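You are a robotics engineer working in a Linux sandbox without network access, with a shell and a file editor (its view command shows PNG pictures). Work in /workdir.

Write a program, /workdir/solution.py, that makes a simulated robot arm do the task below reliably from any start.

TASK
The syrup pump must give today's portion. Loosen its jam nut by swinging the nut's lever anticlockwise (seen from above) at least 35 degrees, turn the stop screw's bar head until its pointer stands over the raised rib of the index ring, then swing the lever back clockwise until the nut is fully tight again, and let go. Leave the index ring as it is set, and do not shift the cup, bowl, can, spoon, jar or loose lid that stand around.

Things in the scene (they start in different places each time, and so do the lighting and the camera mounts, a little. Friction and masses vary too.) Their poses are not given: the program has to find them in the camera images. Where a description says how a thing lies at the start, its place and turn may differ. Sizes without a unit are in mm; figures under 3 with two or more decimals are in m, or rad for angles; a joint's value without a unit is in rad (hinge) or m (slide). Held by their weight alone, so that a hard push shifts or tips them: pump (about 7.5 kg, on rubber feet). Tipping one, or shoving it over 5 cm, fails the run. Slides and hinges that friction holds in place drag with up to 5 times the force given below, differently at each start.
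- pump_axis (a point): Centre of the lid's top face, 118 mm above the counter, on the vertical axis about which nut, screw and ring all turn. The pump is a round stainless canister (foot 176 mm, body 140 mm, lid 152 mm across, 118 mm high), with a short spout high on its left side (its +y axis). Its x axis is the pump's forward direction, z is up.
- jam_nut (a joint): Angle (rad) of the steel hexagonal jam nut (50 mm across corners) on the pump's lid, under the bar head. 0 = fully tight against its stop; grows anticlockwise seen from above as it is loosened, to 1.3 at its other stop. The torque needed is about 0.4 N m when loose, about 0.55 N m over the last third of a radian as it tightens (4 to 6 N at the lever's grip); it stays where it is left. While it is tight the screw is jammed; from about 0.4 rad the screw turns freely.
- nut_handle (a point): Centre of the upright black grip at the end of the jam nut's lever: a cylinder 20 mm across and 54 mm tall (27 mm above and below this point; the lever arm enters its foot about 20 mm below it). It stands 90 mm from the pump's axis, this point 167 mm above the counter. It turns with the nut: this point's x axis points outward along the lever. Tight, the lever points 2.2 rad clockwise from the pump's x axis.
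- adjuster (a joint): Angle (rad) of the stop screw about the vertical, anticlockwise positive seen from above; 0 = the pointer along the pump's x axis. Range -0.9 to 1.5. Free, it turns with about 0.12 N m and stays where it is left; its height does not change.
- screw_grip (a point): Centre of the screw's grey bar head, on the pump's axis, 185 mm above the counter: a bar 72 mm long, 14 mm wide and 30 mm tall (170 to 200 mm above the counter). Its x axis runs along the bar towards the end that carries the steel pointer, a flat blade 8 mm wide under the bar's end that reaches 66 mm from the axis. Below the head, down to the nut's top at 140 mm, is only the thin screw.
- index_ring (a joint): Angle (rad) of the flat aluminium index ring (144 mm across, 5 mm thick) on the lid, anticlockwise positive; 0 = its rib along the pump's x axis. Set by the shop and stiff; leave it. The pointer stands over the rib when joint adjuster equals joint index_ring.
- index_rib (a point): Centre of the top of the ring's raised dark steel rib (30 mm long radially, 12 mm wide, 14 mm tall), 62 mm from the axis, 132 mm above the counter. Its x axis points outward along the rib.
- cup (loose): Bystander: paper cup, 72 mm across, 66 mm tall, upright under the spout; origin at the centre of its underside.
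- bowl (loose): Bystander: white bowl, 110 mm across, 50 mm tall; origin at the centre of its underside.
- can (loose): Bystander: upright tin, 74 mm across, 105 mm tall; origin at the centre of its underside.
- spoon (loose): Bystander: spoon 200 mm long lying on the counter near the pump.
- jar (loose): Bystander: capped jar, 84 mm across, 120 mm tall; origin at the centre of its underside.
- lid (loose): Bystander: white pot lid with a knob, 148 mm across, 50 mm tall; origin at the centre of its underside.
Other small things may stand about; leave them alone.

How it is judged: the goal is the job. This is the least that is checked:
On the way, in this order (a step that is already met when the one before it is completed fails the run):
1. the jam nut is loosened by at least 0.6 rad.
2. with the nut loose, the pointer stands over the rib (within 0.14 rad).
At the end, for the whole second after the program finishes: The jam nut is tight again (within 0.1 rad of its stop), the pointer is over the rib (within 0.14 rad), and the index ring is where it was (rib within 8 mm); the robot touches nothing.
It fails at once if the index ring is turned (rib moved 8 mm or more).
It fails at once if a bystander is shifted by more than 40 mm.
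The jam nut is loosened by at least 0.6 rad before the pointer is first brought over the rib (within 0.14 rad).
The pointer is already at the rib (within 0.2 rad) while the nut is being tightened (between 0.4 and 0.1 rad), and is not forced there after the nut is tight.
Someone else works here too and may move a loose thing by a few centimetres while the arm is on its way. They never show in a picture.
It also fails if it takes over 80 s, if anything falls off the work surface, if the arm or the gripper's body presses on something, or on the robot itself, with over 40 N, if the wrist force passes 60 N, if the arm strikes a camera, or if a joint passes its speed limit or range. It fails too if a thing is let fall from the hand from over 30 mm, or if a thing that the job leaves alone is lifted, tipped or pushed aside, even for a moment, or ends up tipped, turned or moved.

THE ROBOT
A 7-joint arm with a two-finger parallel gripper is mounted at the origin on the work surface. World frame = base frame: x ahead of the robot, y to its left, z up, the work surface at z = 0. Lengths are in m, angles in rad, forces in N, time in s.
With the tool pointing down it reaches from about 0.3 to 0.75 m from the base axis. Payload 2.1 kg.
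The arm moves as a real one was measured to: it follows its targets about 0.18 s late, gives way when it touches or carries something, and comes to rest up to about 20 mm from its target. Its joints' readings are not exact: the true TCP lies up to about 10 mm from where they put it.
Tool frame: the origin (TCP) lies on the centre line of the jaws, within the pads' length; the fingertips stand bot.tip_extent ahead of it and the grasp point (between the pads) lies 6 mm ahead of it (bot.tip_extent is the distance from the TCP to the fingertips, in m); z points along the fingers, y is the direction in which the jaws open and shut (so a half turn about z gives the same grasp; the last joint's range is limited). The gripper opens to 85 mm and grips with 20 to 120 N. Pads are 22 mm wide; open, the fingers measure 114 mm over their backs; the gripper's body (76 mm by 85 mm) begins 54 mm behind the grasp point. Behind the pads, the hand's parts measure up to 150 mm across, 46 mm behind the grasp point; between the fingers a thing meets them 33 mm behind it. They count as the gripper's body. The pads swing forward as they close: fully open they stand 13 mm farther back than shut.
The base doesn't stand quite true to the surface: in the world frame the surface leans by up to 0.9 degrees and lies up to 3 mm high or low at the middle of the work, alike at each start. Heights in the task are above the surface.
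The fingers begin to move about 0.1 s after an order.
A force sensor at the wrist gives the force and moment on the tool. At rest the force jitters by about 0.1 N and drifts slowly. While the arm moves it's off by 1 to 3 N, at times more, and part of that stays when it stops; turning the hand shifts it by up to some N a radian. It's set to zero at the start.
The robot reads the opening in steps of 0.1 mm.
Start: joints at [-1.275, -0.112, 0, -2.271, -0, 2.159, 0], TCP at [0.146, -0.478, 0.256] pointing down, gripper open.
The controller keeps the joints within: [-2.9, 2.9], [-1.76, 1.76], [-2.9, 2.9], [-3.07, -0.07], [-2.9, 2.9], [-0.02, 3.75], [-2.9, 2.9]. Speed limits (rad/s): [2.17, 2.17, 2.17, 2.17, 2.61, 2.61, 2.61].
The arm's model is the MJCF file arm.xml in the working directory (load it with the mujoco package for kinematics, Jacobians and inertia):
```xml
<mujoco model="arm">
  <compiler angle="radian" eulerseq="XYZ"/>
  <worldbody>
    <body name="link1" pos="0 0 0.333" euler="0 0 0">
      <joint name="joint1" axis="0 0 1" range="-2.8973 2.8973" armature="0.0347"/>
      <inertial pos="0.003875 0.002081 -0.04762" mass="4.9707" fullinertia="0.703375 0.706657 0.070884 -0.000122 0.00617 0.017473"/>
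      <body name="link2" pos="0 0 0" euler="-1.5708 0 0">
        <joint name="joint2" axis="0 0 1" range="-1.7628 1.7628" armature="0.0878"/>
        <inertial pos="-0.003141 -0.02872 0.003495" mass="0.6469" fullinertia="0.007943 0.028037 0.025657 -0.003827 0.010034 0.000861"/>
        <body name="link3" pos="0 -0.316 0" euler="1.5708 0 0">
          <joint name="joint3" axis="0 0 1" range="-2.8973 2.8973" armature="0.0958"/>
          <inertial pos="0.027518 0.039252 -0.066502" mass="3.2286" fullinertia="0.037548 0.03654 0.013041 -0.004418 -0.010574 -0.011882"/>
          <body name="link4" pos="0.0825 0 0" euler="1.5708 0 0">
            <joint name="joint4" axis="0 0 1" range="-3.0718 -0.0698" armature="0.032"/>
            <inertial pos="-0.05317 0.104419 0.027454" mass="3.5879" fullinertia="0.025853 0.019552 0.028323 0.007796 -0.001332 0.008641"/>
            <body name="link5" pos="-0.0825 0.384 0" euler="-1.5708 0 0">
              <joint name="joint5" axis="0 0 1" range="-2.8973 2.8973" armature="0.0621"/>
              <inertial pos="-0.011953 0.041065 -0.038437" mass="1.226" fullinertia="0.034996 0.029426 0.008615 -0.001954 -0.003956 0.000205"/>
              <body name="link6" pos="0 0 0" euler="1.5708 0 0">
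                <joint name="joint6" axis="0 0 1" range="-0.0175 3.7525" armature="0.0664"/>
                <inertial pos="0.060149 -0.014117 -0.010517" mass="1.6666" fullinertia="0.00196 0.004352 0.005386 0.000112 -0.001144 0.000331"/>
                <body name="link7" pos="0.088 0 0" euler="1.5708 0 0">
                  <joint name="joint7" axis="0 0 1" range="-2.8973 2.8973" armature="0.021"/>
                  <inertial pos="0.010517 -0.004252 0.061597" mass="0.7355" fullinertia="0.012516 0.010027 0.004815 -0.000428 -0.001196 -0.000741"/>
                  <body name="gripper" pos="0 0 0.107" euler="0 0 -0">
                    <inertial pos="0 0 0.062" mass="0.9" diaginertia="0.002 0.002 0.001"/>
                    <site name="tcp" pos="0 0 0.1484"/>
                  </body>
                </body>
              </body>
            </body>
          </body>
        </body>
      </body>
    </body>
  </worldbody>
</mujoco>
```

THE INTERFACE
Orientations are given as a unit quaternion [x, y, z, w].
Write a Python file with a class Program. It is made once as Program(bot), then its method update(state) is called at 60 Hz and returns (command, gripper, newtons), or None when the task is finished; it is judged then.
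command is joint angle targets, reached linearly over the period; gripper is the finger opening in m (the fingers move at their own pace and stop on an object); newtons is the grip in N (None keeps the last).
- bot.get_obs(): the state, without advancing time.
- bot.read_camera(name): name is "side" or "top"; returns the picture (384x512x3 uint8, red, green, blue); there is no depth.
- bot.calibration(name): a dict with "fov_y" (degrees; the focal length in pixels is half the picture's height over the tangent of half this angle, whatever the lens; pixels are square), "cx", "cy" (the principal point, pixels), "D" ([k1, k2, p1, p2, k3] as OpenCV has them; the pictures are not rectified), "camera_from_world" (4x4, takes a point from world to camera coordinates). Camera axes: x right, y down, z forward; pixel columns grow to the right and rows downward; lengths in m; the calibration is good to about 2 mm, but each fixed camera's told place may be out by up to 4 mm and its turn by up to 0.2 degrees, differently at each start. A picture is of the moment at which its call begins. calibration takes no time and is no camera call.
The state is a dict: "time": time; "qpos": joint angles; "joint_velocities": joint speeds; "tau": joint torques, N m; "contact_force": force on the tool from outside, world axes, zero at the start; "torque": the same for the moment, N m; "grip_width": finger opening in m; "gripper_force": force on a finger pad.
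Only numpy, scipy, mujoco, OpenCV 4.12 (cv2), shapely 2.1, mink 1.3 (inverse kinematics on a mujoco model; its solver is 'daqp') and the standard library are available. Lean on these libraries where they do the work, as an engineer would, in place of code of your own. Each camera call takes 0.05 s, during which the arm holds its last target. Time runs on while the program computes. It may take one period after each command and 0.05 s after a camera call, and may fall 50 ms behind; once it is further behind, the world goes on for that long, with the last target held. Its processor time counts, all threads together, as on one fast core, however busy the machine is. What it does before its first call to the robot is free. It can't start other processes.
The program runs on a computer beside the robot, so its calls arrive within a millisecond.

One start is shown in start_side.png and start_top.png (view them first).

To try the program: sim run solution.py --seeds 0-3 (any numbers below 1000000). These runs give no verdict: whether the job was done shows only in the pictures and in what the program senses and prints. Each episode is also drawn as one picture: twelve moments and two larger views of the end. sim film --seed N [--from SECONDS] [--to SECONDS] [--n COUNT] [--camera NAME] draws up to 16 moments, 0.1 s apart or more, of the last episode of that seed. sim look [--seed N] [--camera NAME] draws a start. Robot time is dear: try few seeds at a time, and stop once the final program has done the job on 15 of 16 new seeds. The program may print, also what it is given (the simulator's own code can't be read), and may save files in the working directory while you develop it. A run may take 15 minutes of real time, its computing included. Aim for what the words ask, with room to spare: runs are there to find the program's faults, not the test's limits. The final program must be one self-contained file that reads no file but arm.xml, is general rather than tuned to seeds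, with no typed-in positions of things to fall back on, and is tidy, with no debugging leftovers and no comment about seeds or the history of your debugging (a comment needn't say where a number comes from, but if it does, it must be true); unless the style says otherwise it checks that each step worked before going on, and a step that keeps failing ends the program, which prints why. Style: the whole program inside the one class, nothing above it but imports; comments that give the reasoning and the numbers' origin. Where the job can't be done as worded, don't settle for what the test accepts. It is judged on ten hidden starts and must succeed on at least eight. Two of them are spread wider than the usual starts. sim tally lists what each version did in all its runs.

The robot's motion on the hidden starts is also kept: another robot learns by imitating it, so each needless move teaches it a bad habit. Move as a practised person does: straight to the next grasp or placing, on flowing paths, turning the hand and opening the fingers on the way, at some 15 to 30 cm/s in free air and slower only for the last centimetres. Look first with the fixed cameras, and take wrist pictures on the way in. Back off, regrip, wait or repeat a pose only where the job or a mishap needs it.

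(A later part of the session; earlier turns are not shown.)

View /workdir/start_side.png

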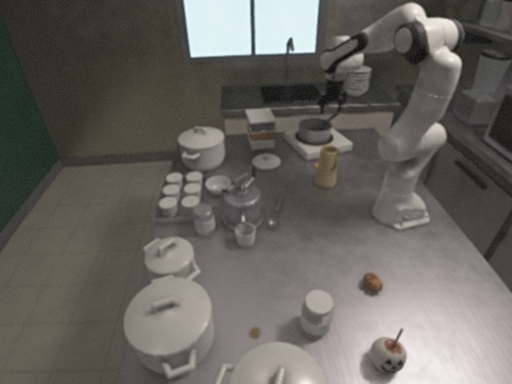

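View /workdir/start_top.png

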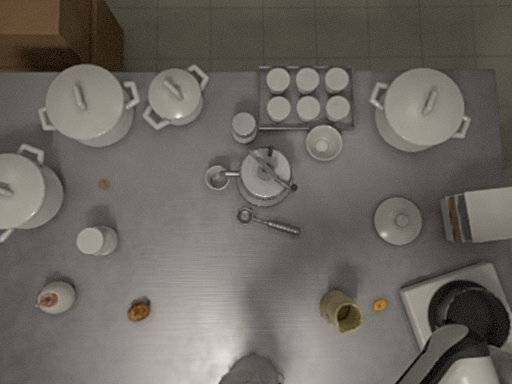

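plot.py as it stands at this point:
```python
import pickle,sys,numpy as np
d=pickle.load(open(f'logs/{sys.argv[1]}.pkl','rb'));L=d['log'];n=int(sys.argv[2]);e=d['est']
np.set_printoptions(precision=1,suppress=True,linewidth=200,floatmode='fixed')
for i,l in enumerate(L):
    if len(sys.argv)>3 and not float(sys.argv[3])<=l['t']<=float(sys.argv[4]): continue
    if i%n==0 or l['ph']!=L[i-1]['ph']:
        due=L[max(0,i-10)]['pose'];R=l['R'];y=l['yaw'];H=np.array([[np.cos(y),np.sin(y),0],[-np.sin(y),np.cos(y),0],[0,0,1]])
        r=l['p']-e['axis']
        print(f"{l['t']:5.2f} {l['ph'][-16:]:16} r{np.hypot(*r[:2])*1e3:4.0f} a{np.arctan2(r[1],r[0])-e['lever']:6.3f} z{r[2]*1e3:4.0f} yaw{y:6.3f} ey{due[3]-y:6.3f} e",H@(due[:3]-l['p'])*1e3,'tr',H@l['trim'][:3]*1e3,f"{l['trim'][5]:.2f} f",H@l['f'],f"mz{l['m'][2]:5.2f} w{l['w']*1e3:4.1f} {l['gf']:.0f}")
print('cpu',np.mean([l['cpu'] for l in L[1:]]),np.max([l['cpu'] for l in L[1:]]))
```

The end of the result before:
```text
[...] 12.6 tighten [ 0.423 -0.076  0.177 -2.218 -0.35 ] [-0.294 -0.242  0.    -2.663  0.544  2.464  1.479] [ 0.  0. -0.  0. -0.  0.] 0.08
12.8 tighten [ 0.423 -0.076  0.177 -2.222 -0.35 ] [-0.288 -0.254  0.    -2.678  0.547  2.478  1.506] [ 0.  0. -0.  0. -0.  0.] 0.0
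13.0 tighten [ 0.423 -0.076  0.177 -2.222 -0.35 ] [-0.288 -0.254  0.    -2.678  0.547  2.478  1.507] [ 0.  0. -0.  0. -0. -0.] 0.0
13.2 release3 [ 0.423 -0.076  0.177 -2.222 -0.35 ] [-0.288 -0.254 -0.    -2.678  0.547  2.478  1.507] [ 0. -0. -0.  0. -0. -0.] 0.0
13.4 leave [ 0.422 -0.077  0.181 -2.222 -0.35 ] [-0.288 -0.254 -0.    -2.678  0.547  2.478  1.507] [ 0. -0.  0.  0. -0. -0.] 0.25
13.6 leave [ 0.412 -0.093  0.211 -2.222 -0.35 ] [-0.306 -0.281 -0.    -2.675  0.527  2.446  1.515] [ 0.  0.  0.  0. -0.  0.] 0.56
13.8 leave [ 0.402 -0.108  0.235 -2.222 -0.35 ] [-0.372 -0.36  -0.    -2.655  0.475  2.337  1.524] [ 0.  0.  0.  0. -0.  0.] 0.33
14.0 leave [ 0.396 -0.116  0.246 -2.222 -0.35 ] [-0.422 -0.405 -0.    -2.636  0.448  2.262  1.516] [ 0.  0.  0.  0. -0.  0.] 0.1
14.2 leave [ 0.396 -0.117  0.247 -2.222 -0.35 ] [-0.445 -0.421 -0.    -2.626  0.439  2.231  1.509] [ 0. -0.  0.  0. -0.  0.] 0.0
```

```bash
cd /workdir; cat solution.py wrap.txt > dev.py; sim run dev.py --seeds 0; python plot.py 0 6
```

```text
seed 0: ran (21.4 s, 0.2 s of it while the program computed)
  peaks (forces smoothed over 0.04 s; joint_speed as a share of its limit): {'wrist_N': 12.39, 'joint_speed': 0.66}
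  printed:
    log 0 {'axis': array([ 0.47754364, -0.00391956,  0.        ]), 'lever': np.float64(-2.1415926535898144), 'rib': np.float64(-0.041592653589859196), 'bar': np.float64(0.8584073464101872)}
seed 0 drawn, picture: /workdir/pics/film_16_0.png
1 run
 0.00 reach            r 578 a-0.041 z 249 yaw-1.275 ey 0.000 e [0.0 0.0 0.0] tr [0.0 0.0 0.0] -0.00 f [0.0 0.0 0.0] mz-0.00 w85.4 0
 0.50 reach            r 578 a-0.041 z 249 yaw-1.275 ey-0.000 e [0.0 0.0 0.0] tr [0.0 0.0 0.0] -0.00 f [ 0.1 -0.1  0.2] mz 0.00 w85.4 0
 0.60 reach            r 578 a-0.042 z 249 yaw-1.275 ey-0.000 e [0.5 0.0 0.6] tr [0.1 0.0 0.1] -0.00 f [-0.0 -0.3 -0.2] mz-0.01 w73.2 0
 0.70 reach            r 577 a-0.042 z 248 yaw-1.274 ey-0.003 e [0.2 1.4 1.6] tr [0.2 0.2 0.4] -0.00 f [-0.1 -1.0  0.2] mz-0.01 w60.5 0
 0.80 reach            r 571 a-0.039 z 245 yaw-1.274 ey-0.010 e [-3.9  5.9  3.7] tr [-0.3  1.3  1.2] -0.00 f [ 0.0 -2.4  0.2] mz-0.01 w60.0 0
 0.90 reach            r 555 a-0.030 z 243 yaw-1.289 ey-0.015 e [-10.6   9.7   6.4] tr [-2.7  3.8  2.8] -0.01 f [ 1.3 -2.8 -0.6] mz-0.00 w60.0 0
 1.00 reach            r 529 a-0.017 z 242 yaw-1.312 ey-0.019 e [-14.9   7.5   7.8] tr [-6.8  6.4  5.1] -0.01 f [ 1.2 -1.6 -1.6] mz 0.00 w60.0 0
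 1.10 reach            r 496 a-0.006 z 244 yaw-1.342 ey-0.021 e [-13.7   1.3   6.7] tr [-11.4   7.4   7.3] -0.02 f [-0.1  0.2 -0.3] mz-0.01 w60.0 0
 1.20 reach            r 461 a 0.000 z 248 yaw-1.380 ey-0.021 e [-8.7 -4.6  3.5] tr [-15.0   6.2   8.8] -0.02 f [-0.0  1.8 -0.5] mz 0.00 w60.0 0
 1.30 reach            r 428 a 0.001 z 252 yaw-1.423 ey-0.019 e [-2.6 -7.3 -0.3] tr [-16.7   3.5   9.1] -0.03 f [-0.3 -0.3  0.1] mz-0.00 w60.0 0
 1.40 reach            r 397 a-0.003 z 256 yaw-1.473 ey-0.015 e [ 2.3 -6.2 -3.3] tr [-16.7   0.6   8.5] -0.04 f [-2.2  1.1 -0.2] mz-0.01 w60.0 0
 1.50 reach            r 369 a-0.009 z 257 yaw-1.526 ey-0.010 e [ 4.8 -3.0 -4.6] tr [-15.5  -1.6   7.2] -0.04 f [-0.7  1.3  0.5] mz-0.01 w60.0 0
 1.60 reach            r 343 a-0.014 z 257 yaw-1.583 ey-0.006 e [ 5.0  0.4 -4.3] tr [-13.9  -2.7   5.9] -0.04 f [-1.0  0.6  1.0] mz-0.01 w60.0 0
 1.70 reach            r 317 a-0.015 z 255 yaw-1.641 ey-0.003 e [ 3.7  2.6 -2.9] tr [-12.4  -2.9   4.8] -0.04 f [0.2 1.0 0.7] mz-0.01 w60.0 0
 1.80 reach            r 291 a-0.014 z 253 yaw-1.700 ey-0.002 e [ 2.6  3.6 -1.3] tr [-11.3  -2.6   4.2] -0.04 f [-0.5  0.1 -0.1] mz-0.03 w60.0 0
 1.90 reach            r 264 a-0.017 z 251 yaw-1.760 ey-0.002 e [ 2.5  4.7 -0.6] tr [-10.4  -2.0   4.0] -0.04 f [0.7 2.3 0.3] mz-0.03 w60.0 0
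 2.00 reach            r 236 a-0.019 z 249 yaw-1.820 ey-0.004 e [ 2.6  5.1 -1.4] tr [-9.6 -1.1  3.7] -0.04 f [0.6 2.5 0.8] mz-0.00 w60.0 0
 2.10 reach            r 208 a-0.016 z 246 yaw-1.882 ey-0.005 e [ 2.2  4.1 -2.8] tr [-8.8 -0.3  3.0] -0.05 f [0.4 2.2 1.4] mz-0.02 w60.0 0
 2.20 reach            r 181 a-0.011 z 242 yaw-1.946 ey-0.004 e [ 1.9  2.9 -4.3] tr [-8.2  0.2  1.9] -0.05 f [0.9 1.3 1.0] mz-0.02 w60.0 0
 2.30 reach            r 154 a-0.010 z 236 yaw-2.008 ey-0.004 e [ 1.9  2.3 -6.1] tr [-7.6  0.4  0.3] -0.05 f [-1.1  2.4  2.4] mz-0.03 w60.0 0
 2.40 reach            r 130 a-0.016 z 226 yaw-2.061 ey-0.003 e [ 2.6  2.6 -6.9] tr [-7.0  0.7 -1.7] -0.05 f [-0.2  2.5  0.7] mz-0.06 w60.0 0
 2.50 reach            r 112 a-0.029 z 214 yaw-2.101 ey 0.002 e [ 4.0  3.4 -5.5] tr [-6.0  1.4 -3.6] -0.05 f [-0.5  2.3  0.7] mz-0.04 w60.0 0
 2.60 reach            r 100 a-0.040 z 200 yaw-2.128 ey 0.008 e [ 4.3  4.1 -2.7] tr [-4.8  2.4 -4.7] -0.05 f [0.1 2.5 1.0] mz-0.04 w60.0 0
 2.70 reach            r  94 a-0.041 z 188 yaw-2.145 ey 0.012 e [3.2 3.9 0.5] tr [-3.7  3.5 -5.0] -0.04 f [-0.5  2.5  0.1] mz-0.03 w60.0 0
 2.80 reach            r  91 a-0.031 z 178 yaw-2.157 ey 0.018 e [1.6 2.9 3.6] tr [-3.1  4.5 -4.3] -0.04 f [-1.0  3.5 -0.5] mz-0.03 w60.0 0
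 2.90 reach            r  90 a-0.027 z 171 yaw-2.163 ey 0.022 e [-0.0  2.4  6.8] tr [-2.9  5.2 -2.6] -0.03 f [0.1 3.6 0.6] mz-0.04 w60.0 0
 3.00 reach            r  91 a-0.026 z 168 yaw-2.165 ey 0.024 e [-0.9  2.4  8.8] tr [-3.1  5.9 -0.2] -0.03 f [0.1 3.3 0.6] mz-0.03 w60.0 0
 3.10 reach            r  91 a-0.022 z 168 yaw-2.165 ey 0.024 e [-0.8  2.0  8.5] tr [-3.4  6.6  2.4] -0.02 f [-0.4  3.1  1.0] mz-0.03 w60.0 0
 3.20 reach            r  90 a-0.008 z 170 yaw-2.165 ey 0.024 e [-0.4  0.7  7.4] tr [-3.6  7.0  4.8] -0.01 f [0.3 3.1 0.7] mz-0.02 w60.0 0
 3.30 reach            r  90 a 0.011 z 171 yaw-2.165 ey 0.024 e [ 0.1 -1.0  5.9] tr [-3.6  6.9  6.8] -0.01 f [0.2 3.2 1.0] mz-0.03 w60.0 0
 3.40 reach            r  90 a 0.030 z 173 yaw-2.164 ey 0.023 e [ 0.6 -2.6  4.4] tr [-3.5  6.3  8.3] 0.00 f [0.5 3.0 1.0] mz-0.04 w60.0 0
 3.50 reach            r  89 a 0.042 z 174 yaw-2.161 ey 0.019 e [ 0.9 -3.7  3.2] tr [-3.2  5.3  9.4] 0.01 f [-0.0  2.7  0.9] mz-0.03 w60.0 0
 3.60 reach            r  89 a 0.047 z 175 yaw-2.156 ey 0.014 e [ 1.0 -4.2  2.3] tr [-2.9  4.2 10.2] 0.01 f [0.2 2.7 0.6] mz-0.02 w60.0 0
 3.70 reach            r  89 a 0.051 z 176 yaw-2.152 ey 0.010 e [ 1.1 -4.6  1.2] tr [-2.6  2.8 10.7] 0.02 f [0.3 2.8 0.7] mz-0.03 w60.0 0
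 3.80 reach            r  89 a 0.050 z 177 yaw-2.148 ey 0.007 e [ 1.4 -4.4  0.2] tr [-2.2  1.5 10.9] 0.02 f [0.3 3.1 1.0] mz-0.03 w60.0 0
 3.90 grasp            r  88 a 0.041 z 178 yaw-2.145 ey 0.003 e [ 1.8 -3.6 -0.6] tr [-1.8  0.5 10.8] 0.02 f [0.0 0.0 0.0] mz-0.03 w60.0 0
 4.00 grasp            r  88 a 0.031 z 178 yaw-2.143 ey 0.001 e [ 2.1 -2.7 -1.2] tr [-1.8  0.5 10.8] 0.02 f [-0.1 -0.7  0.2] mz-0.03 w60.0 0
 4.10 grasp            r  88 a 0.026 z 179 yaw-2.141 ey-0.000 e [ 2.3 -2.3 -1.6] tr [-1.8  0.5 10.8] 0.02 f [-0.2 -0.4  0.3] mz-0.03 w46.8 0
 4.20 grasp            r  88 a 0.025 z 179 yaw-2.141 ey-0.001 e [ 2.4 -2.2 -1.6] tr [-1.8  0.5 10.8] 0.02 f [-0.2 -0.3  0.2] mz-0.03 w31.8 0
 4.30 grasp            r  88 a 0.054 z 180 yaw-2.142 ey 0.000 e [ 2.1 -4.7 -2.7] tr [-2.1  2.0  9.8] 0.02 f [-1.0  7.3 -5.7] mz-0.38 w18.5 59
 4.40 grasp            r  88 a 0.054 z 180 yaw-2.141 ey-0.001 e [ 2.1 -4.7 -2.7] tr [-2.1  3.2  8.4] 0.02 f [ 0.1  3.3 -4.6] mz-0.33 w18.5 59
 4.50 grasp            r  88 a 0.054 z 180 yaw-2.141 ey-0.001 e [ 2.1 -4.7 -2.7] tr [-2.1  4.0  7.3] 0.02 f [ 0.2  3.1 -4.2] mz-0.33 w18.5 59
 4.55 loosen           r  88 a 0.054 z 180 yaw-2.140 ey-0.001 e [ 2.1 -4.7 -2.7] tr [ 0.0 -0.5  4.2] 0.02 f [ 0.3  3.0 -3.7] mz-0.32 w18.5 59
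 4.60 loosen           r  88 a 0.054 z 180 yaw-2.140 ey-0.001 e [ 2.0 -4.7 -2.6] tr [ 0.0 -0.5  3.9] 0.02 f [ 0.3  3.0 -3.3] mz-0.34 w18.5 59
 4.70 loosen           r  88 a 0.053 z 180 yaw-2.140 ey-0.002 e [ 2.0 -4.7 -2.6] tr [ 0.1 -0.5  3.6] 0.02 f [ 0.4  2.8 -2.7] mz-0.33 w18.5 59
 4.80 loosen           r  88 a 0.053 z 180 yaw-2.137 ey-0.002 e [-0.0  0.3  0.1] tr [ 0.1 -0.5  3.4] 0.02 f [ 0.5  2.6 -2.1] mz-0.35 w18.5 59
 4.90 loosen           r  88 a 0.054 z 180 yaw-2.127 ey 0.006 e [-0.0  1.8  0.1] tr [ 0.1 -0.2  3.4] 0.02 f [ 0.6  2.0 -0.6] mz-0.49 w18.5 59
 5.00 loosen           r  88 a 0.065 z 180 yaw-2.105 ey 0.022 e [-0.1  4.3  0.1] tr [-0.0  0.8  3.4] 0.02 f [ 0.8  3.1 -2.0] mz-0.81 w18.5 59
 5.10 loosen           r  89 a 0.106 z 179 yaw-2.057 ey 0.039 e [-0.4  6.4  0.2] tr [0.0 2.4 2.9] 0.03 f [ 1.0  2.7 -3.8] mz-0.95 w18.5 59
 5.20 loosen           r  89 a 0.178 z 179 yaw-1.980 ey 0.048 e [-0.8  7.8  0.3] tr [0.4 4.7 2.0] 0.05 f [ 2.7  2.7 -3.9] mz-0.93 w18.5 59
 5.30 loosen           r  90 a 0.275 z 179 yaw-1.878 ey 0.049 e [-1.2  8.5  0.5] tr [1.1 7.2 1.4] 0.06 f [ 2.5  2.3 -2.6] mz-0.80 w18.5 59
 5.40 loosen           r  91 a 0.388 z 179 yaw-1.759 ey 0.042 e [-1.5  8.4  0.7] tr [1.7 9.6 1.1] 0.07 f [ 1.4 -1.1 -2.0] mz-0.60 w18.5 59
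 5.50 loosen           r  92 a 0.508 z 179 yaw-1.634 ey 0.030 e [-1.9  7.7  0.8] tr [ 2.5 11.7  1.1] 0.09 f [ 0.8 -2.4 -0.5] mz-0.43 w18.5 59
 5.60 loosen           r  93 a 0.625 z 179 yaw-1.515 ey 0.014 e [-2.0  6.4  0.9] tr [ 3.6 13.5  1.1] 0.09 f [-1.0 -3.4  1.7] mz-0.11 w18.5 59
 5.70 loosen           r  94 a 0.731 z 179 yaw-1.409 ey-0.006 e [-2.1  4.6  0.9] tr [ 4.7 14.7  1.4] 0.09 f [-1.5 -4.3  2.8] mz 0.20 w18.5 59
 5.80 loosen           r  94 a 0.814 z 179 yaw-1.325 ey-0.025 e [-2.1  2.6  0.9] tr [ 5.6 15.3  1.9] 0.09 f [-1.2 -5.6  3.3] mz 0.50 w18.5 59
 5.90 loosen           r  94 a 0.871 z 179 yaw-1.270 ey-0.041 e [-2.1  1.0  0.9] tr [ 6.2 15.5  2.5] 0.08 f [-1.6 -7.3  3.6] mz 0.72 w18.5 59
 6.00 loosen           r  94 a 0.899 z 179 yaw-1.243 ey-0.052 e [-2.2 -0.2  0.9] tr [ 6.2 15.4  3.3] 0.06 f [-3.2 -7.5  3.6] mz 0.86 w18.5 59
 6.10 loosen           r  94 a 0.907 z 179 yaw-1.237 ey-0.055 e [-2.2 -0.6  0.9] tr [ 5.5 15.2  4.0] 0.05 f [-3.8 -8.6  2.6] mz 0.89 w18.5 59
 6.15 release          r  94 a 0.907 z 179 yaw-1.237 ey-0.055 e [-2.2 -0.6  0.9] tr [ 5.1 14.7  4.2] 0.04 f [-3.8 -8.8  2.1] mz 0.89 w18.5 59
 6.20 release          r  94 a 0.907 z 179 yaw-1.237 ey-0.055 e [-2.2 -0.6  0.9] tr [ 4.5 13.3  4.6] 0.03 f [-3.8 -8.8  2.1] mz 0.90 w18.5 59
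 6.30 release          r  94 a 0.906 z 179 yaw-1.237 ey-0.055 e [-2.2 -0.6  0.9] tr [ 3.3 10.4  5.2] 0.01 f [-3.8 -8.9  2.0] mz 0.88 w18.5 59
 6.40 release          r  95 a 0.906 z 179 yaw-1.237 ey-0.054 e [-2.2 -0.5  0.9] tr [2.0 7.7 5.8] -0.00 f [-4.3 -8.4  1.8] mz 0.86 w18.5 59
 6.50 release          r  95 a 0.906 z 179 yaw-1.242 ey-0.050 e [-2.2 -0.5  1.0] tr [0.6 5.1 6.5] -0.02 f [-4.3 -7.9  2.3] mz 0.85 w18.5 59
 6.60 release          r  94 a 0.905 z 179 yaw-1.248 ey-0.044 e [-2.1 -0.4  0.9] tr [-0.5  3.1  7.0] -0.03 f [-3.3 -5.9  1.2] mz 0.79 w18.5 59
 6.70 release          r  94 a 0.904 z 179 yaw-1.255 ey-0.037 e [-2.1 -0.4  0.9] tr [-1.3  1.7  7.3] -0.04 f [-2.7 -4.7  1.2] mz 0.90 w18.5 59
 6.80 release          r  94 a 0.895 z 179 yaw-1.265 ey-0.027 e [-2.0  0.4  0.9] tr [-1.9  0.5  7.5] -0.05 f [-2.2 -5.1  0.6] mz 0.86 w18.5 59
 6.90 release          r  94 a 0.884 z 179 yaw-1.276 ey-0.016 e [-2.0  1.5  0.9] tr [-2.4 -0.7  7.7] -0.06 f [-1.9 -4.6  1.0] mz 0.81 w18.5 59
 7.00 release          r  94 a 0.873 z 179 yaw-1.286 ey-0.006 e [-2.0  2.5  0.9] tr [-4.8  0.2  8.7] -0.06 f [-1.6 -4.4  0.4] mz 0.73 w18.5 59
 7.10 release          r  94 a 0.870 z 179 yaw-1.299 ey 0.008 e [-1.6  2.7  0.9] tr [-5.0 -0.5  8.7] -0.06 f [-2.0 -2.5  0.3] mz 0.01 w24.5 0
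 7.15 tobar            r  93 a 0.875 z 179 yaw-1.309 ey 0.017 e [ 1.3  0.3 -0.2] tr [-5.1 -0.7  8.8] -0.06 f [0.0 0.0 0.0] mz-0.00 w31.9 0
 7.20 tobar            r  92 a 0.878 z 179 yaw-1.315 ey 0.023 e [ 1.9  0.1 -0.6] tr [-4.9 -0.7  8.7] -0.06 f [-0.1  0.1 -0.1] mz-0.01 w39.3 0
 7.30 tobar            r  92 a 0.878 z 180 yaw-1.319 ey 0.027 e [ 2.3  0.1 -1.2] tr [-4.2 -0.7  8.4] -0.05 f [ 0.1  0.3 -0.7] mz-0.01 w54.2 0
 7.40 tobar            r  92 a 0.880 z 181 yaw-1.319 ey 0.029 e [ 2.2 -0.0 -1.3] tr [-3.6 -0.7  8.0] -0.04 f [ 0.4  0.3 -0.6] mz 0.00 w60.0 0
 7.50 tobar            r  92 a 0.883 z 183 yaw-1.309 ey 0.047 e [ 2.2 -0.4  2.4] tr [-2.9 -0.7  8.1] -0.03 f [ 0.5  0.1 -1.3] mz-0.06 w60.0 0
 7.60 tobar            r  90 a 0.860 z 190 yaw-1.228 ey 0.067 e [1.7 1.5 9.7] tr [-2.3 -0.3 10.1] -0.01 f [ 0.7 -0.1 -2.7] mz-0.02 w60.0 0
 7.70 tobar            r  86 a 0.850 z 205 yaw-1.079 ey 0.089 e [ 0.4  2.4 11.0] tr [-2.0  0.7 13.5] 0.01 f [-0.1 -1.9 -2.2] mz 0.01 w60.0 0
 7.80 tobar            r  79 a 0.875 z 221 yaw-0.893 ey 0.089 e [-0.6  0.5  5.4] tr [-1.9  1.5 15.9] 0.04 f [-0.8 -0.7 -0.4] mz-0.00 w60.0 0
 7.90 tobar            r  70 a 0.925 z 236 yaw-0.690 ey 0.073 e [-1.6 -2.9 -1.4] tr [-1.9  1.4 16.3] 0.06 f [-1.3 -0.1  1.2] mz 0.01 w60.0 0
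 8.00 tobar            r  60 a 0.998 z 246 yaw-0.479 ey 0.050 e [-4.1 -6.1 -6.8] tr [-2.5  0.4 14.9] 0.08 f [-2.9 -2.1 -0.0] mz 0.02 w60.0 0
 8.10 tobar            r  51 a 1.057 z 252 yaw-0.269 ey 0.029 e [ -6.3  -6.8 -10.4] tr [-4.3 -0.9 12.2] 0.09 f [-2.7 -1.0  0.0] mz 0.03 w60.0 0
 8.20 tobar            r  42 a 1.085 z 254 yaw-0.066 ey 0.013 e [ -7.2  -5.1 -10.9] tr [-6.6 -1.7  8.9] 0.10 f [-4.5 -1.0  0.0] mz 0.04 w60.0 0
 8.30 tobar            r  34 a 1.100 z 251 yaw 0.132 ey 0.003 e [-7.2 -2.0 -8.7] tr [-9.1 -1.2  6.0] 0.10 f [-3.3 -2.0 -0.6] mz 0.06 w60.0 0
 8.40 tobar            r  26 a 1.088 z 244 yaw 0.324 ey-0.002 e [-5.4  0.8 -5.4] tr [-11.0   0.7   4.0] 0.10 f [-5.5 -2.4  0.4] mz 0.06 w60.0 0
 8.50 tobar            r  17 a 1.013 z 234 yaw 0.511 ey-0.005 e [-1.9  2.2 -2.9] tr [-11.7   3.3   2.8] 0.10 f [-6.3 -0.9 -0.5] mz 0.06 w60.0 0
 8.60 tobar            r  11 a 0.723 z 223 yaw 0.680 ey-0.006 e [ 2.6  2.2 -2.2] tr [-10.7   5.9   2.1] 0.10 f [-6.2 -1.1 -2.1] mz 0.09 w60.0 0
 8.70 tobar            r   8 a 0.036 z 210 yaw 0.804 ey-0.020 e [ 6.6 -0.4 -1.7] tr [-8.4  7.4  1.5] 0.09 f [-7.7 -1.0 -2.0] mz 0.09 w60.0 0
 8.80 tobar            r  10 a-0.506 z 197 yaw 0.876 ey-0.042 e [ 8.8 -4.1 -0.1] tr [-5.4  7.2  1.3] 0.08 f [-5.8 -0.8 -2.4] mz 0.08 w60.0 0
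 8.90 tobar            r  12 a-0.747 z 190 yaw 0.909 ey-0.056 e [ 9.7 -7.5  0.5] tr [-2.4  5.5  1.4] 0.07 f [-7.2  0.3 -3.0] mz 0.08 w60.0 0
 9.00 tobar            r  12 a-0.825 z 187 yaw 0.915 ey-0.057 e [ 9.0 -8.2  0.2] tr [0.5 3.0 1.5] 0.05 f [-8.0 -0.6 -1.3] mz 0.06 w60.0 0
 9.10 tobar            r  11 a-0.899 z 187 yaw 0.910 ey-0.051 e [ 7.9 -8.2  0.5] tr [3.0 0.6 1.6] 0.03 f [-8.1 -0.6 -1.3] mz 0.04 w60.0 0
 9.20 tobar            r  10 a-0.972 z 186 yaw 0.905 ey-0.046 e [ 6.6 -8.0  0.6] tr [ 5.1 -1.9  1.8] 0.02 f [-7.5 -0.5 -1.6] mz 0.07 w60.0 0
 9.30 tobar            r   8 a 5.207 z 186 yaw 0.899 ey-0.041 e [ 4.5 -6.6  0.5] tr [ 6.8 -4.0  1.9] 0.01 f [-7.1 -0.2 -1.7] mz 0.06 w60.0 0
 9.40 tobar            r   5 a 5.029 z 186 yaw 0.895 ey-0.037 e [ 1.9 -4.2  0.5] tr [ 7.7 -5.6  2.1] -0.00 f [-7.0  0.0 -1.5] mz 0.07 w60.0 0
 9.45 grasp2           r   3 a 4.834 z 186 yaw 0.892 ey-0.034 e [ 0.7 -2.8  0.7] tr [ 7.8 -5.9  2.1] -0.01 f [0.0 0.0 0.0] mz 0.06 w60.0 0
 9.50 grasp2           r   2 a 4.278 z 186 yaw 0.888 ey-0.029 e [-0.5 -1.4  0.8] tr [ 7.9 -5.9  2.1] -0.01 f [-0.1 -0.1 -0.2] mz 0.06 w60.0 0
 9.60 grasp2           r   3 a 2.663 z 186 yaw 0.878 ey-0.019 e [-2.4  0.9  1.4] tr [ 7.9 -5.8  2.1] -0.02 f [ 0.2 -0.7 -0.2] mz 0.07 w54.1 0
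 9.70 grasp2           r   4 a 2.461 z 185 yaw 0.869 ey-0.010 e [-3.4  2.1  2.1] tr [ 8.0 -5.7  2.1] -0.03 f [-0.5 -1.3  0.2] mz 0.04 w39.3 3
 9.80 grasp2           r   9 a 1.772 z 186 yaw 0.857 ey 0.001 e [-3.2  8.9  0.6] tr [ 8.0 -7.9  1.2] -0.03 f [ 1.5 -5.9 -0.8] mz 0.12 w24.4 25
 9.90 grasp2           r  10 a 1.776 z 187 yaw 0.855 ey 0.003 e [-3.3  9.0  0.3] tr [ 8.0 -8.0  1.4] -0.03 f [-0.3 -1.5  1.1] mz 0.17 w21.8 78
 9.92 turn             r  10 a 1.776 z 187 yaw 0.855 ey 0.003 e [-3.3  9.0  0.3] tr [4.7 1.0 1.6] -0.03 f [-0.5 -1.3  1.1] mz 0.17 w21.8 78
10.00 turn             r  10 a 1.777 z 187 yaw 0.855 ey 0.003 e [-3.3  9.0  0.3] tr [4.7 1.0 1.6] -0.02 f [-0.7 -1.1  1.3] mz 0.18 w21.8 78
10.10 turn             r  10 a 1.777 z 187 yaw 0.855 ey 0.003 e [-0.0 -0.0  0.0] tr [4.7 1.0 1.6] -0.02 f [-0.7 -1.1  1.4] mz 0.20 w21.8 78
10.20 turn             r  10 a 1.777 z 187 yaw 0.848 ey-0.000 e [-0.0 -0.0  0.0] tr [4.7 1.1 1.6] -0.02 f [-0.6 -1.1  1.2] mz 0.38 w21.8 78
10.30 turn             r  10 a 1.777 z 187 yaw 0.823 ey-0.013 e [-0.0 -0.0  0.0] tr [4.7 1.2 1.6] -0.03 f [-1.0 -1.8  0.9] mz 0.58 w21.8 78
10.40 turn             r  10 a 1.777 z 187 yaw 0.764 ey-0.027 e [-0.0 -0.0  0.0] tr [4.5 1.1 1.6] -0.03 f [-0.6 -2.8 -0.2] mz 0.57 w21.8 78
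10.50 turn             r  10 a 1.773 z 187 yaw 0.669 ey-0.038 e [-0.1  0.2  0.0] tr [4.4 1.0 1.6] -0.04 f [-0.3 -3.7  0.2] mz 0.60 w21.8 78
10.60 turn             r  10 a 1.760 z 187 yaw 0.545 ey-0.044 e [-0.1  0.4  0.0] tr [4.2 0.8 1.7] -0.05 f [-0.1 -3.8  0.3] mz 0.57 w21.8 78
10.70 turn             r  10 a 1.742 z 187 yaw 0.405 ey-0.043 e [-0.2  0.6  0.0] tr [4.2 0.6 1.8] -0.07 f [ 0.9 -3.7  1.3] mz 0.57 w21.8 78
10.80 turn             r  10 a 1.723 z 187 yaw 0.263 ey-0.036 e [-0.3  0.9  0.0] tr [4.1 0.7 2.0] -0.08 f [-0.6 -2.7  0.6] mz 0.54 w21.8 78
10.90 turn             r  11 a 1.703 z 187 yaw 0.135 ey-0.023 e [-0.4  1.1  0.0] tr [4.0 1.1 2.0] -0.09 f [ 0.8 -1.8 -0.0] mz 0.54 w21.8 78
11.00 turn             r  11 a 1.688 z 187 yaw 0.033 ey-0.005 e [-0.6  1.3  0.0] tr [3.9 1.5 2.0] -0.09 f [ 1.5 -0.8 -0.3] mz 0.52 w21.8 78
11.10 turn             r  11 a 1.677 z 187 yaw-0.035 ey 0.013 e [-0.6  1.3  0.0] tr [3.7 1.8 2.0] -0.09 f [ 1.4 -0.5 -0.4] mz 0.52 w21.8 78
11.20 turn             r  11 a 1.670 z 187 yaw-0.070 ey 0.030 e [-0.7  1.4  0.0] tr [3.7 1.9 2.0] -0.08 f [ 0.7  0.5 -0.4] mz 0.52 w21.8 78
11.30 turn             r  11 a 1.667 z 187 yaw-0.080 ey 0.039 e [-0.7  1.4  0.0] tr [3.7 2.0 2.0] -0.07 f [ 0.9  0.4 -0.1] mz 0.53 w21.8 78
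11.40 turn             r  11 a 1.667 z 187 yaw-0.081 ey 0.039 e [-0.7  1.4  0.0] tr [3.7 2.0 2.0] -0.06 f [ 0.9  0.5 -0.1] mz 0.52 w21.8 78
11.50 turn             r  11 a 1.667 z 187 yaw-0.081 ey 0.039 e [-0.7  1.4  0.0] tr [3.7 2.0 2.0] -0.05 f [ 0.9  0.6 -0.2] mz 0.53 w21.8 78
11.60 turn             r  11 a 1.667 z 187 yaw-0.081 ey 0.039 e [-0.7  1.4  0.0] tr [3.7 2.0 2.0] -0.04 f [ 0.9  0.5 -0.2] mz 0.53 w21.8 78
11.62 release2         r  11 a 1.667 z 187 yaw-0.081 ey 0.039 e [-0.7  1.4  0.0] tr [3.0 3.4 2.0] -0.04 f [ 0.9  0.5 -0.2] mz 0.53 w21.8 78
11.70 release2         r  11 a 1.666 z 187 yaw-0.081 ey 0.039 e [-0.7  1.4  0.0] tr [3.0 3.4 2.0] -0.03 f [ 0.9  0.5 -0.1] mz 0.49 w21.8 78
11.78 tolever          r  10 a 1.658 z 186 yaw-0.079 ey 0.037 e [ 0.3 -0.0  1.0] tr [3.0 3.4 2.0] -0.02 f [0.0 0.0 0.0] mz 0.01 w30.2 0
11.80 tolever          r  10 a 1.662 z 185 yaw-0.079 ey 0.037 e [ 0.4 -0.1  1.3] tr [3.1 3.4 2.0] -0.01 f [-0.1  0.6  0.1] mz 0.04 w32.7 0
11.90 tolever          r  10 a 1.723 z 185 yaw-0.077 ey 0.035 e [ 0.7 -0.9  2.2] tr [3.3 3.2 2.6] -0.00 f [-0.0  1.2  0.1] mz 0.03 w47.6 0
12.00 tolever          r   9 a 1.791 z 185 yaw-0.072 ey 0.030 e [ 1.1 -1.7  2.3] tr [3.5 2.8 3.3] 0.01 f [ 0.3  1.3 -0.0] mz 0.02 w59.8 0
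12.10 tolever          r   9 a 1.805 z 186 yaw-0.071 ey 0.020 e [ 1.7 -2.0  3.8] tr [4.0 2.2 4.1] 0.01 f [-0.2  1.5 -0.7] mz 0.03 w60.0 0
12.20 tolever          r   8 a 1.782 z 194 yaw-0.087 ey-0.012 e [ 2.3 -3.2  9.8] tr [4.5 1.5 6.2] 0.02 f [-0.3  1.4 -0.6] mz 0.07 w60.0 0
12.30 tolever          r  11 a 1.461 z 210 yaw-0.177 ey-0.053 e [ 3.9 -5.7 13.7] tr [ 5.4  0.5 10.1] 0.00 f [-0.9  3.5 -1.1] mz 0.06 w60.0 0
12.40 tolever          r  20 a 1.117 z 231 yaw-0.326 ey-0.082 e [ 6.4 -6.7  6.2] tr [ 7.0 -0.5 13.1] -0.02 f [-1.8  4.2 -0.6] mz 0.04 w60.0 0
12.50 tolever          r  33 a 0.958 z 249 yaw-0.509 ey-0.084 e [ 7.6 -4.4 -6.1] tr [ 9.3 -0.8 12.8] -0.04 f [-3.0  4.7  2.2] mz 0.01 w60.0 0
12.60 tolever          r  50 a 0.902 z 257 yaw-0.709 ey-0.068 e [  5.9  -1.1 -15.2] tr [11.4  0.6  9.3] -0.07 f [-2.5  5.3  3.4] mz 0.02 w60.0 0
12.70 tolever          r  69 a 0.890 z 254 yaw-0.911 ey-0.047 e [  1.7   0.8 -18.0] tr [12.1  3.0  4.1] -0.08 f [-0.6  2.5  3.3] mz-0.00 w60.0 0
12.80 tolever          r  85 a 0.870 z 239 yaw-1.088 ey-0.027 e [ -2.3   2.2 -15.6] tr [11.1  5.5 -1.0] -0.09 f [-1.3  2.8  3.0] mz-0.01 w60.0 0
12.90 tolever          r  96 a 0.849 z 217 yaw-1.215 ey 0.002 e [-6.7  3.6 -8.7] tr [ 8.9  7.8 -4.6] -0.10 f [-1.0  3.0  1.3] mz-0.00 w60.0 0
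13.00 tolever          r 103 a 0.856 z 195 yaw-1.292 ey 0.030 e [-10.1   2.1   0.4] tr [ 5.5  9.3 -5.6] -0.09 f [0.5 4.0 1.5] mz-0.00 w60.0 0
13.10 tolever          r 104 a 0.886 z 178 yaw-1.329 ey 0.046 e [-10.2  -1.5   7.8] tr [ 2.0  9.4 -4.1] -0.08 f [-1.5  5.5  0.5] mz-0.03 w60.0 0
13.20 tolever          r 103 a 0.914 z 169 yaw-1.339 ey 0.049 e [-8.5 -4.3 11.8] tr [-0.9  8.5 -1.0] -0.06 f [-1.7  4.9  0.8] mz-0.02 w60.0 0
13.30 tolever          r 101 a 0.933 z 166 yaw-1.337 ey 0.045 e [-6.0 -6.0 12.4] tr [-3.0  6.9  2.7] -0.05 f [-1.8  4.6  0.5] mz-0.00 w60.0 0
13.40 tolever          r  98 a 0.957 z 168 yaw-1.331 ey 0.040 e [-3.3 -8.0 10.6] tr [-4.3  4.7  6.2] -0.04 f [-1.9  5.0  1.0] mz-0.02 w60.0 0
13.50 tolever          r  96 a 0.969 z 172 yaw-1.327 ey 0.035 e [-0.6 -8.8  6.5] tr [-4.7  2.2  8.6] -0.02 f [-2.7  4.6  1.4] mz-0.02 w60.0 0
13.60 tolever          r  94 a 0.964 z 177 yaw-1.324 ey 0.033 e [ 1.5 -7.9  1.6] tr [-4.5 -0.3  9.7] -0.01 f [-2.4  4.9  1.2] mz-0.01 w60.0 0
13.70 tolever          r  92 a 0.944 z 181 yaw-1.323 ey 0.031 e [ 2.8 -5.9 -2.5] tr [-3.8 -2.4  9.5] -0.01 f [-1.9  4.8  1.5] mz-0.02 w60.0 0
13.80 tolever          r  91 a 0.923 z 184 yaw-1.317 ey 0.026 e [ 4.0 -3.8 -4.9] tr [-2.8 -3.7  8.2] 0.00 f [-1.8  4.5  2.2] mz-0.01 w60.0 0
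13.90 tolever          r  90 a 0.904 z 184 yaw-1.310 ey 0.018 e [ 4.8 -2.1 -5.2] tr [-1.5 -4.6  6.7] 0.01 f [-2.1  4.2  2.0] mz-0.00 w60.0 0
14.00 tolever          r  89 a 0.892 z 183 yaw-1.303 ey 0.011 e [ 5.3 -1.0 -4.0] tr [ 0.0 -5.0  5.3] 0.01 f [-2.3  4.3  2.3] mz-0.01 w60.0 0
14.10 tolever          r  89 a 0.881 z 181 yaw-1.298 ey 0.006 e [ 5.4 -0.0 -2.7] tr [ 1.6 -5.1  4.3] 0.02 f [-2.4  4.7  2.0] mz-0.01 w60.0 0
14.20 tolever          r  89 a 0.871 z 181 yaw-1.294 ey 0.003 e [ 5.0  0.8 -2.1] tr [ 3.2 -5.0  3.6] 0.02 f [-2.3  4.7  1.7] mz-0.00 w60.0 0
14.23 grasp3           r  90 a 0.868 z 181 yaw-1.293 ey 0.002 e [ 4.6  1.1 -2.0] tr [ 3.4 -4.9  3.5] 0.02 f [0.0 0.0 0.0] mz 0.00 w60.0 0
14.30 grasp3           r  90 a 0.862 z 181 yaw-1.292 ey 0.001 e [ 3.8  1.6 -2.0] tr [ 3.4 -4.9  3.5] 0.02 f [0.1 0.1 0.1] mz-0.00 w60.0 0
14.40 grasp3           r  91 a 0.855 z 181 yaw-1.292 ey 0.000 e [ 2.8  2.2 -1.9] tr [ 3.4 -4.9  3.5] 0.02 f [ 0.5  0.0 -0.1] mz-0.01 w51.8 0
14.50 grasp3           r  92 a 0.852 z 181 yaw-1.291 ey-0.000 e [ 2.4  2.4 -1.8] tr [ 3.4 -4.9  3.5] 0.02 f [0.3 0.1 0.0] mz-0.01 w36.8 0
14.60 grasp3           r  92 a 0.852 z 181 yaw-1.291 ey-0.000 e [ 2.4  2.5 -1.8] tr [ 3.4 -4.9  3.5] 0.02 f [0.2 1.1 0.0] mz-0.31 w21.7 2
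14.70 grasp3           r  92 a 0.856 z 181 yaw-1.291 ey-0.000 e [ 2.1  2.1 -2.1] tr [ 3.4 -4.9  3.5] 0.02 f [-1.3  0.4  1.2] mz-0.02 w18.4 59
14.72 tighten          r  92 a 0.856 z 181 yaw-1.291 ey-0.000 e [ 2.1  2.1 -2.1] tr [ 5.4 -2.9  1.5] 0.02 f [-1.3  0.4  1.1] mz-0.04 w18.4 59
14.80 tighten          r  92 a 0.856 z 181 yaw-1.291 ey-0.000 e [ 2.1  2.1 -2.0] tr [ 5.4 -2.9  1.5] 0.02 f [-1.5  0.3  1.1] mz-0.04 w18.4 59
14.90 tighten          r  92 a 0.856 z 181 yaw-1.291 ey-0.001 e [ 0.0 -0.0 -0.0] tr [ 5.4 -2.9  1.5] 0.02 f [-1.5  0.3  1.1] mz-0.04 w18.4 59
15.00 tighten          r  92 a 0.856 z 181 yaw-1.291 ey-0.004 e [ 0.0 -0.3  0.0] tr [ 5.4 -2.9  1.5] 0.02 f [-1.5  0.3  1.1] mz-0.04 w18.4 59
15.10 tighten          r  92 a 0.855 z 181 yaw-1.291 ey-0.017 e [-0.0 -1.4  0.1] tr [ 5.4 -3.2  1.5] 0.01 f [-1.6  0.8  2.0] mz-0.07 w18.4 59
15.20 tighten          r  92 a 0.855 z 181 yaw-1.296 ey-0.039 e [-0.2 -3.8  0.1] tr [ 4.8 -3.9  2.1] 0.00 f [-2.6  2.1  3.1] mz-0.07 w18.4 59
15.30 tighten          r  92 a 0.841 z 181 yaw-1.323 ey-0.055 e [-0.2 -6.4  0.1] tr [ 4.1 -5.3  2.8] -0.01 f [-2.5  1.7  3.6] mz 0.20 w18.4 59
15.40 tighten          r  92 a 0.793 z 181 yaw-1.377 ey-0.060 e [-0.1 -7.3  0.1] tr [ 3.5 -7.0  3.5] -0.03 f [-2.1  1.7  3.6] mz 0.25 w18.4 59
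15.50 tighten          r  92 a 0.723 z 181 yaw-1.455 ey-0.056 e [ 0.2 -7.5  0.1] tr [ 3.1 -8.8  4.3] -0.04 f [-2.5  1.8  3.7] mz 0.24 w18.4 59
15.60 tighten          r  91 a 0.637 z 181 yaw-1.549 ey-0.046 e [ 0.7 -7.2  0.0] tr [  3.2 -10.5   4.8] -0.06 f [-1.7  2.6  2.3] mz 0.20 w18.4 59
15.70 tighten          r  91 a 0.540 z 181 yaw-1.654 ey-0.034 e [ 1.3 -6.5 -0.1] tr [  3.6 -11.9   5.0] -0.07 f [-2.3  3.7  1.3] mz 0.13 w18.4 59
15.80 tighten          r  90 a 0.437 z 181 yaw-1.763 ey-0.021 e [ 1.9 -5.6 -0.2] tr [  3.9 -13.0   5.3] -0.08 f [-3.9  4.6  0.7] mz-0.03 w18.4 58
15.90 tighten          r  89 a 0.331 z 181 yaw-1.871 ey-0.007 e [ 2.6 -4.3 -0.3] tr [  3.6 -13.7   5.2] -0.08 f [-5.8  6.1 -1.2] mz-0.27 w18.4 59
16.00 tighten          r  88 a 0.238 z 181 yaw-1.970 ey 0.005 e [ 3.4 -3.7 -0.5] tr [  2.9 -14.1   4.6] -0.08 f [-5.7  7.2 -1.5] mz-0.35 w18.4 59
16.10 tighten          r  87 a 0.160 z 181 yaw-2.056 ey 0.013 e [ 4.2 -3.4 -0.7] tr [  2.3 -14.6   4.1] -0.08 f [-5.6  9.6 -2.1] mz-0.39 w18.4 59
16.20 tighten          r  86 a 0.092 z 182 yaw-2.127 ey 0.019 e [ 4.9 -3.0 -0.8] tr [  1.5 -15.2   3.4] -0.08 f [-5.3 10.7 -2.9] mz-0.49 w18.4 59
16.30 tighten          r  86 a 0.046 z 182 yaw-2.180 ey 0.025 e [ 5.3 -3.0 -1.0] tr [  0.7 -15.9   2.4] -0.07 f [-5.2 13.4 -3.8] mz-0.43 w18.4 60
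16.40 tighten          r  86 a 0.014 z 182 yaw-2.212 ey 0.024 e [ 5.2 -3.1 -1.1] tr [ -0.0 -16.8   1.9] -0.06 f [-3.8 13.0 -1.7] mz-0.29 w18.4 60
16.50 tighten          r  86 a-0.015 z 182 yaw-2.228 ey 0.023 e [ 4.9 -2.0 -1.1] tr [ -0.5 -17.6   1.5] -0.05 f [-4.4 13.3 -1.7] mz-0.37 w18.4 60
16.60 tighten          r  86 a-0.032 z 182 yaw-2.235 ey 0.024 e [ 4.8 -1.1 -1.1] tr [ -1.3 -18.0   1.1] -0.05 f [-4.4 13.6 -1.7] mz-0.47 w18.4 60
16.70 tighten          r  86 a-0.036 z 182 yaw-2.236 ey 0.025 e [ 4.8 -0.8 -1.1] tr [ -2.1 -18.4   0.8] -0.04 f [-4.1 13.9 -1.5] mz-0.52 w18.4 60
16.80 tighten          r  86 a-0.036 z 182 yaw-2.236 ey 0.025 e [ 4.8 -0.7 -1.1] tr [ -2.7 -18.6   0.6] -0.03 f [-3.5 14.0 -1.1] mz-0.51 w18.4 60
16.90 tighten          r  86 a-0.036 z 182 yaw-2.236 ey 0.025 e [ 4.8 -0.7 -1.1] tr [ -3.1 -18.9   0.4] -0.02 f [-3.0 14.1 -0.9] mz-0.52 w18.4 60
16.92 release3         r  86 a-0.036 z 182 yaw-2.236 ey 0.025 e [ 4.8 -0.7 -1.1] tr [ -3.2 -18.1   0.4] -0.02 f [-2.9 14.1 -0.9] mz-0.51 w18.4 60
17.00 release3         r  86 a-0.036 z 182 yaw-2.236 ey 0.025 e [ 4.8 -0.7 -1.1] tr [ -4.0 -14.0   0.1] -0.02 f [-2.5 14.2 -0.8] mz-0.53 w18.4 60
17.10 release3         r  86 a-0.036 z 182 yaw-2.236 ey 0.025 e [ 4.8 -0.7 -1.1] tr [-4.8 -9.1 -0.1] -0.01 f [-2.5 14.2 -0.8] mz-0.52 w18.4 60
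17.20 release3         r  86 a-0.036 z 182 yaw-2.236 ey 0.025 e [ 4.8 -0.8 -1.2] tr [-5.7 -4.2 -0.4] -0.00 f [-2.3 14.0 -1.2] mz-0.49 w18.4 60
17.30 release3         r  86 a-0.035 z 182 yaw-2.234 ey 0.023 e [ 4.9 -0.9 -1.2] tr [-6.2  0.3 -0.9] 0.00 f [-0.8 12.0 -0.8] mz-0.32 w18.4 60
17.40 release3         r  86 a-0.032 z 182 yaw-2.231 ey 0.019 e [ 4.9 -1.1 -1.2] tr [-6.1  3.3 -0.6] 0.01 f [1.1 8.1 2.0] mz-0.08 w18.4 61
17.50 release3         r  86 a-0.032 z 182 yaw-2.227 ey 0.015 e [ 4.8 -1.2 -1.2] tr [-5.6  5.5  0.0] 0.02 f [2.0 6.6 2.5] mz-0.06 w18.4 61
17.60 release3         r  86 a-0.031 z 182 yaw-2.222 ey 0.010 e [ 4.8 -1.3 -1.2] tr [-5.0  7.1  0.7] 0.02 f [2.0 5.2 2.1] mz-0.03 w18.4 60
17.70 release3         r  86 a-0.030 z 182 yaw-2.218 ey 0.006 e [ 4.7 -1.3 -1.2] tr [-4.5  8.2  1.2] 0.02 f [2.0 3.8 2.3] mz 0.00 w18.4 60
17.80 release3         r  86 a-0.030 z 182 yaw-2.214 ey 0.003 e [ 4.7 -1.4 -1.2] tr [0.6 7.6 0.5] 0.02 f [1.6 3.0 2.3] mz 0.01 w18.4 60
17.90 release3         r  86 a-0.031 z 181 yaw-2.210 ey-0.002 e [-0.0  0.0  0.9] tr [0.7 8.1 0.6] 0.02 f [-0.0  3.3 -0.2] mz-0.03 w29.3 0
17.92 leave            r  86 a-0.031 z 181 yaw-2.209 ey-0.002 e [-0.0  0.0  1.1] tr [0.7 8.1 0.7] 0.02 f [0.0 0.0 0.0] mz-0.02 w31.8 0
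18.00 leave            r  86 a-0.030 z 180 yaw-2.207 ey-0.005 e [-0.0 -0.1  2.1] tr [0.7 8.1 1.1] 0.02 f [ 0.2 -0.2  0.3] mz-0.03 w44.2 0
18.10 leave            r  86 a-0.024 z 179 yaw-2.207 ey-0.005 e [ 0.2 -0.5  2.7] tr [0.8 8.0 1.9] 0.02 f [0.2 0.1 0.3] mz-0.03 w58.8 0
18.20 leave            r  86 a-0.023 z 180 yaw-2.206 ey-0.005 e [ 0.9 -0.6  3.2] tr [0.9 7.9 2.8] 0.02 f [ 0.6 -0.0 -0.5] mz-0.02 w60.0 0
18.30 leave            r  88 a-0.010 z 184 yaw-2.202 ey-0.010 e [ 3.2 -1.5  8.2] tr [1.6 7.6 4.4] 0.02 f [-0.3  0.2 -0.7] mz-0.02 w60.0 0
18.40 leave            r  95 a 0.017 z 193 yaw-2.196 ey-0.015 e [ 5.8 -4.0 15.0] tr [3.1 6.7 8.2] 0.01 f [-0.9  0.3 -0.1] mz-0.03 w60.0 0
18.50 leave            r 106 a 0.043 z 208 yaw-2.196 ey-0.016 e [ 5.9 -6.9 15.4] tr [ 4.9  5.0 12.9] 0.01 f [ 0.5  0.2 -1.2] mz-0.03 w60.0 0
18.60 leave            r 118 a 0.052 z 226 yaw-2.200 ey-0.012 e [ 3.5 -8.5  9.2] tr [ 6.3  2.6 16.6] 0.00 f [ 0.4 -0.9  0.3] mz-0.06 w60.0 0
18.70 leave            r 128 a 0.041 z 242 yaw-2.204 ey-0.008 e [ 0.7 -7.8  1.0] tr [ 6.8  0.1 17.9] 0.00 f [0.7 0.5 0.1] mz-0.04 w60.0 0
18.80 leave            r 135 a 0.020 z 255 yaw-2.207 ey-0.005 e [-1.4 -5.4 -6.0] tr [ 6.6 -1.8 16.9] -0.00 f [ 0.6 -0.2  1.6] mz-0.02 w60.0 0
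18.90 leave            r 138 a 0.005 z 263 yaw-2.206 ey-0.006 e [ -2.2  -3.5 -11.4] tr [ 6.0 -3.0 14.2] -0.00 f [ 0.3 -0.3  0.8] mz-0.03 w60.0 0
19.00 leave            r 139 a-0.002 z 265 yaw-2.203 ey-0.009 e [ -2.4  -2.5 -13.5] tr [ 5.3 -3.9 10.3] -0.00 f [0.5 0.2 0.7] mz-0.04 w60.0 0
19.10 leave            r 139 a-0.014 z 263 yaw-2.202 ey-0.009 e [ -2.9  -0.8 -11.3] tr [ 4.5 -4.4  6.5] -0.01 f [0.5 0.3 0.3] mz-0.03 w60.0 0
19.20 leave            r 140 a-0.035 z 260 yaw-2.202 ey-0.009 e [-3.5  2.1 -7.9] tr [ 3.6 -4.2  3.7] -0.01 f [ 0.8 -0.2  0.7] mz-0.03 w60.0 0
19.30 leave            r 140 a-0.054 z 257 yaw-2.204 ey-0.008 e [-3.9  4.7 -4.8] tr [ 2.5 -3.1  1.9] -0.01 f [ 0.8 -0.5 -0.0] mz-0.03 w60.0 0
19.40 leave            r 140 a-0.065 z 255 yaw-2.205 ey-0.006 e [-3.6  6.3 -2.9] tr [ 1.3 -1.4  0.8] -0.01 f [ 0.9  0.0 -0.7] mz-0.04 w60.0 0
19.50 leave            r 139 a-0.065 z 254 yaw-2.208 ey-0.004 e [-2.7  6.3 -2.0] tr [0.4 0.6 0.2] -0.02 f [ 0.5 -0.1  0.1] mz-0.02 w60.0 0
19.60 leave            r 138 a-0.057 z 253 yaw-2.210 ey-0.002 e [-1.6  5.1 -1.3] tr [-0.2  2.3 -0.3] -0.02 f [-0.1  0.3  0.1] mz-0.03 w60.0 0
19.70 leave            r 137 a-0.048 z 252 yaw-2.211 ey-0.000 e [-0.8  3.8 -0.3] tr [-0.6  3.6 -0.5] -0.02 f [ 0.1 -0.1  0.2] mz-0.02 w60.0 0
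19.80 leave            r 136 a-0.040 z 251 yaw-2.212 ey 0.000 e [-0.3  2.8  0.9] tr [-0.7  4.4 -0.5] -0.02 f [ 0.3 -0.1  0.3] mz-0.03 w60.0 0
cpu 0.0001808612723367711 0.001631980999999838
```

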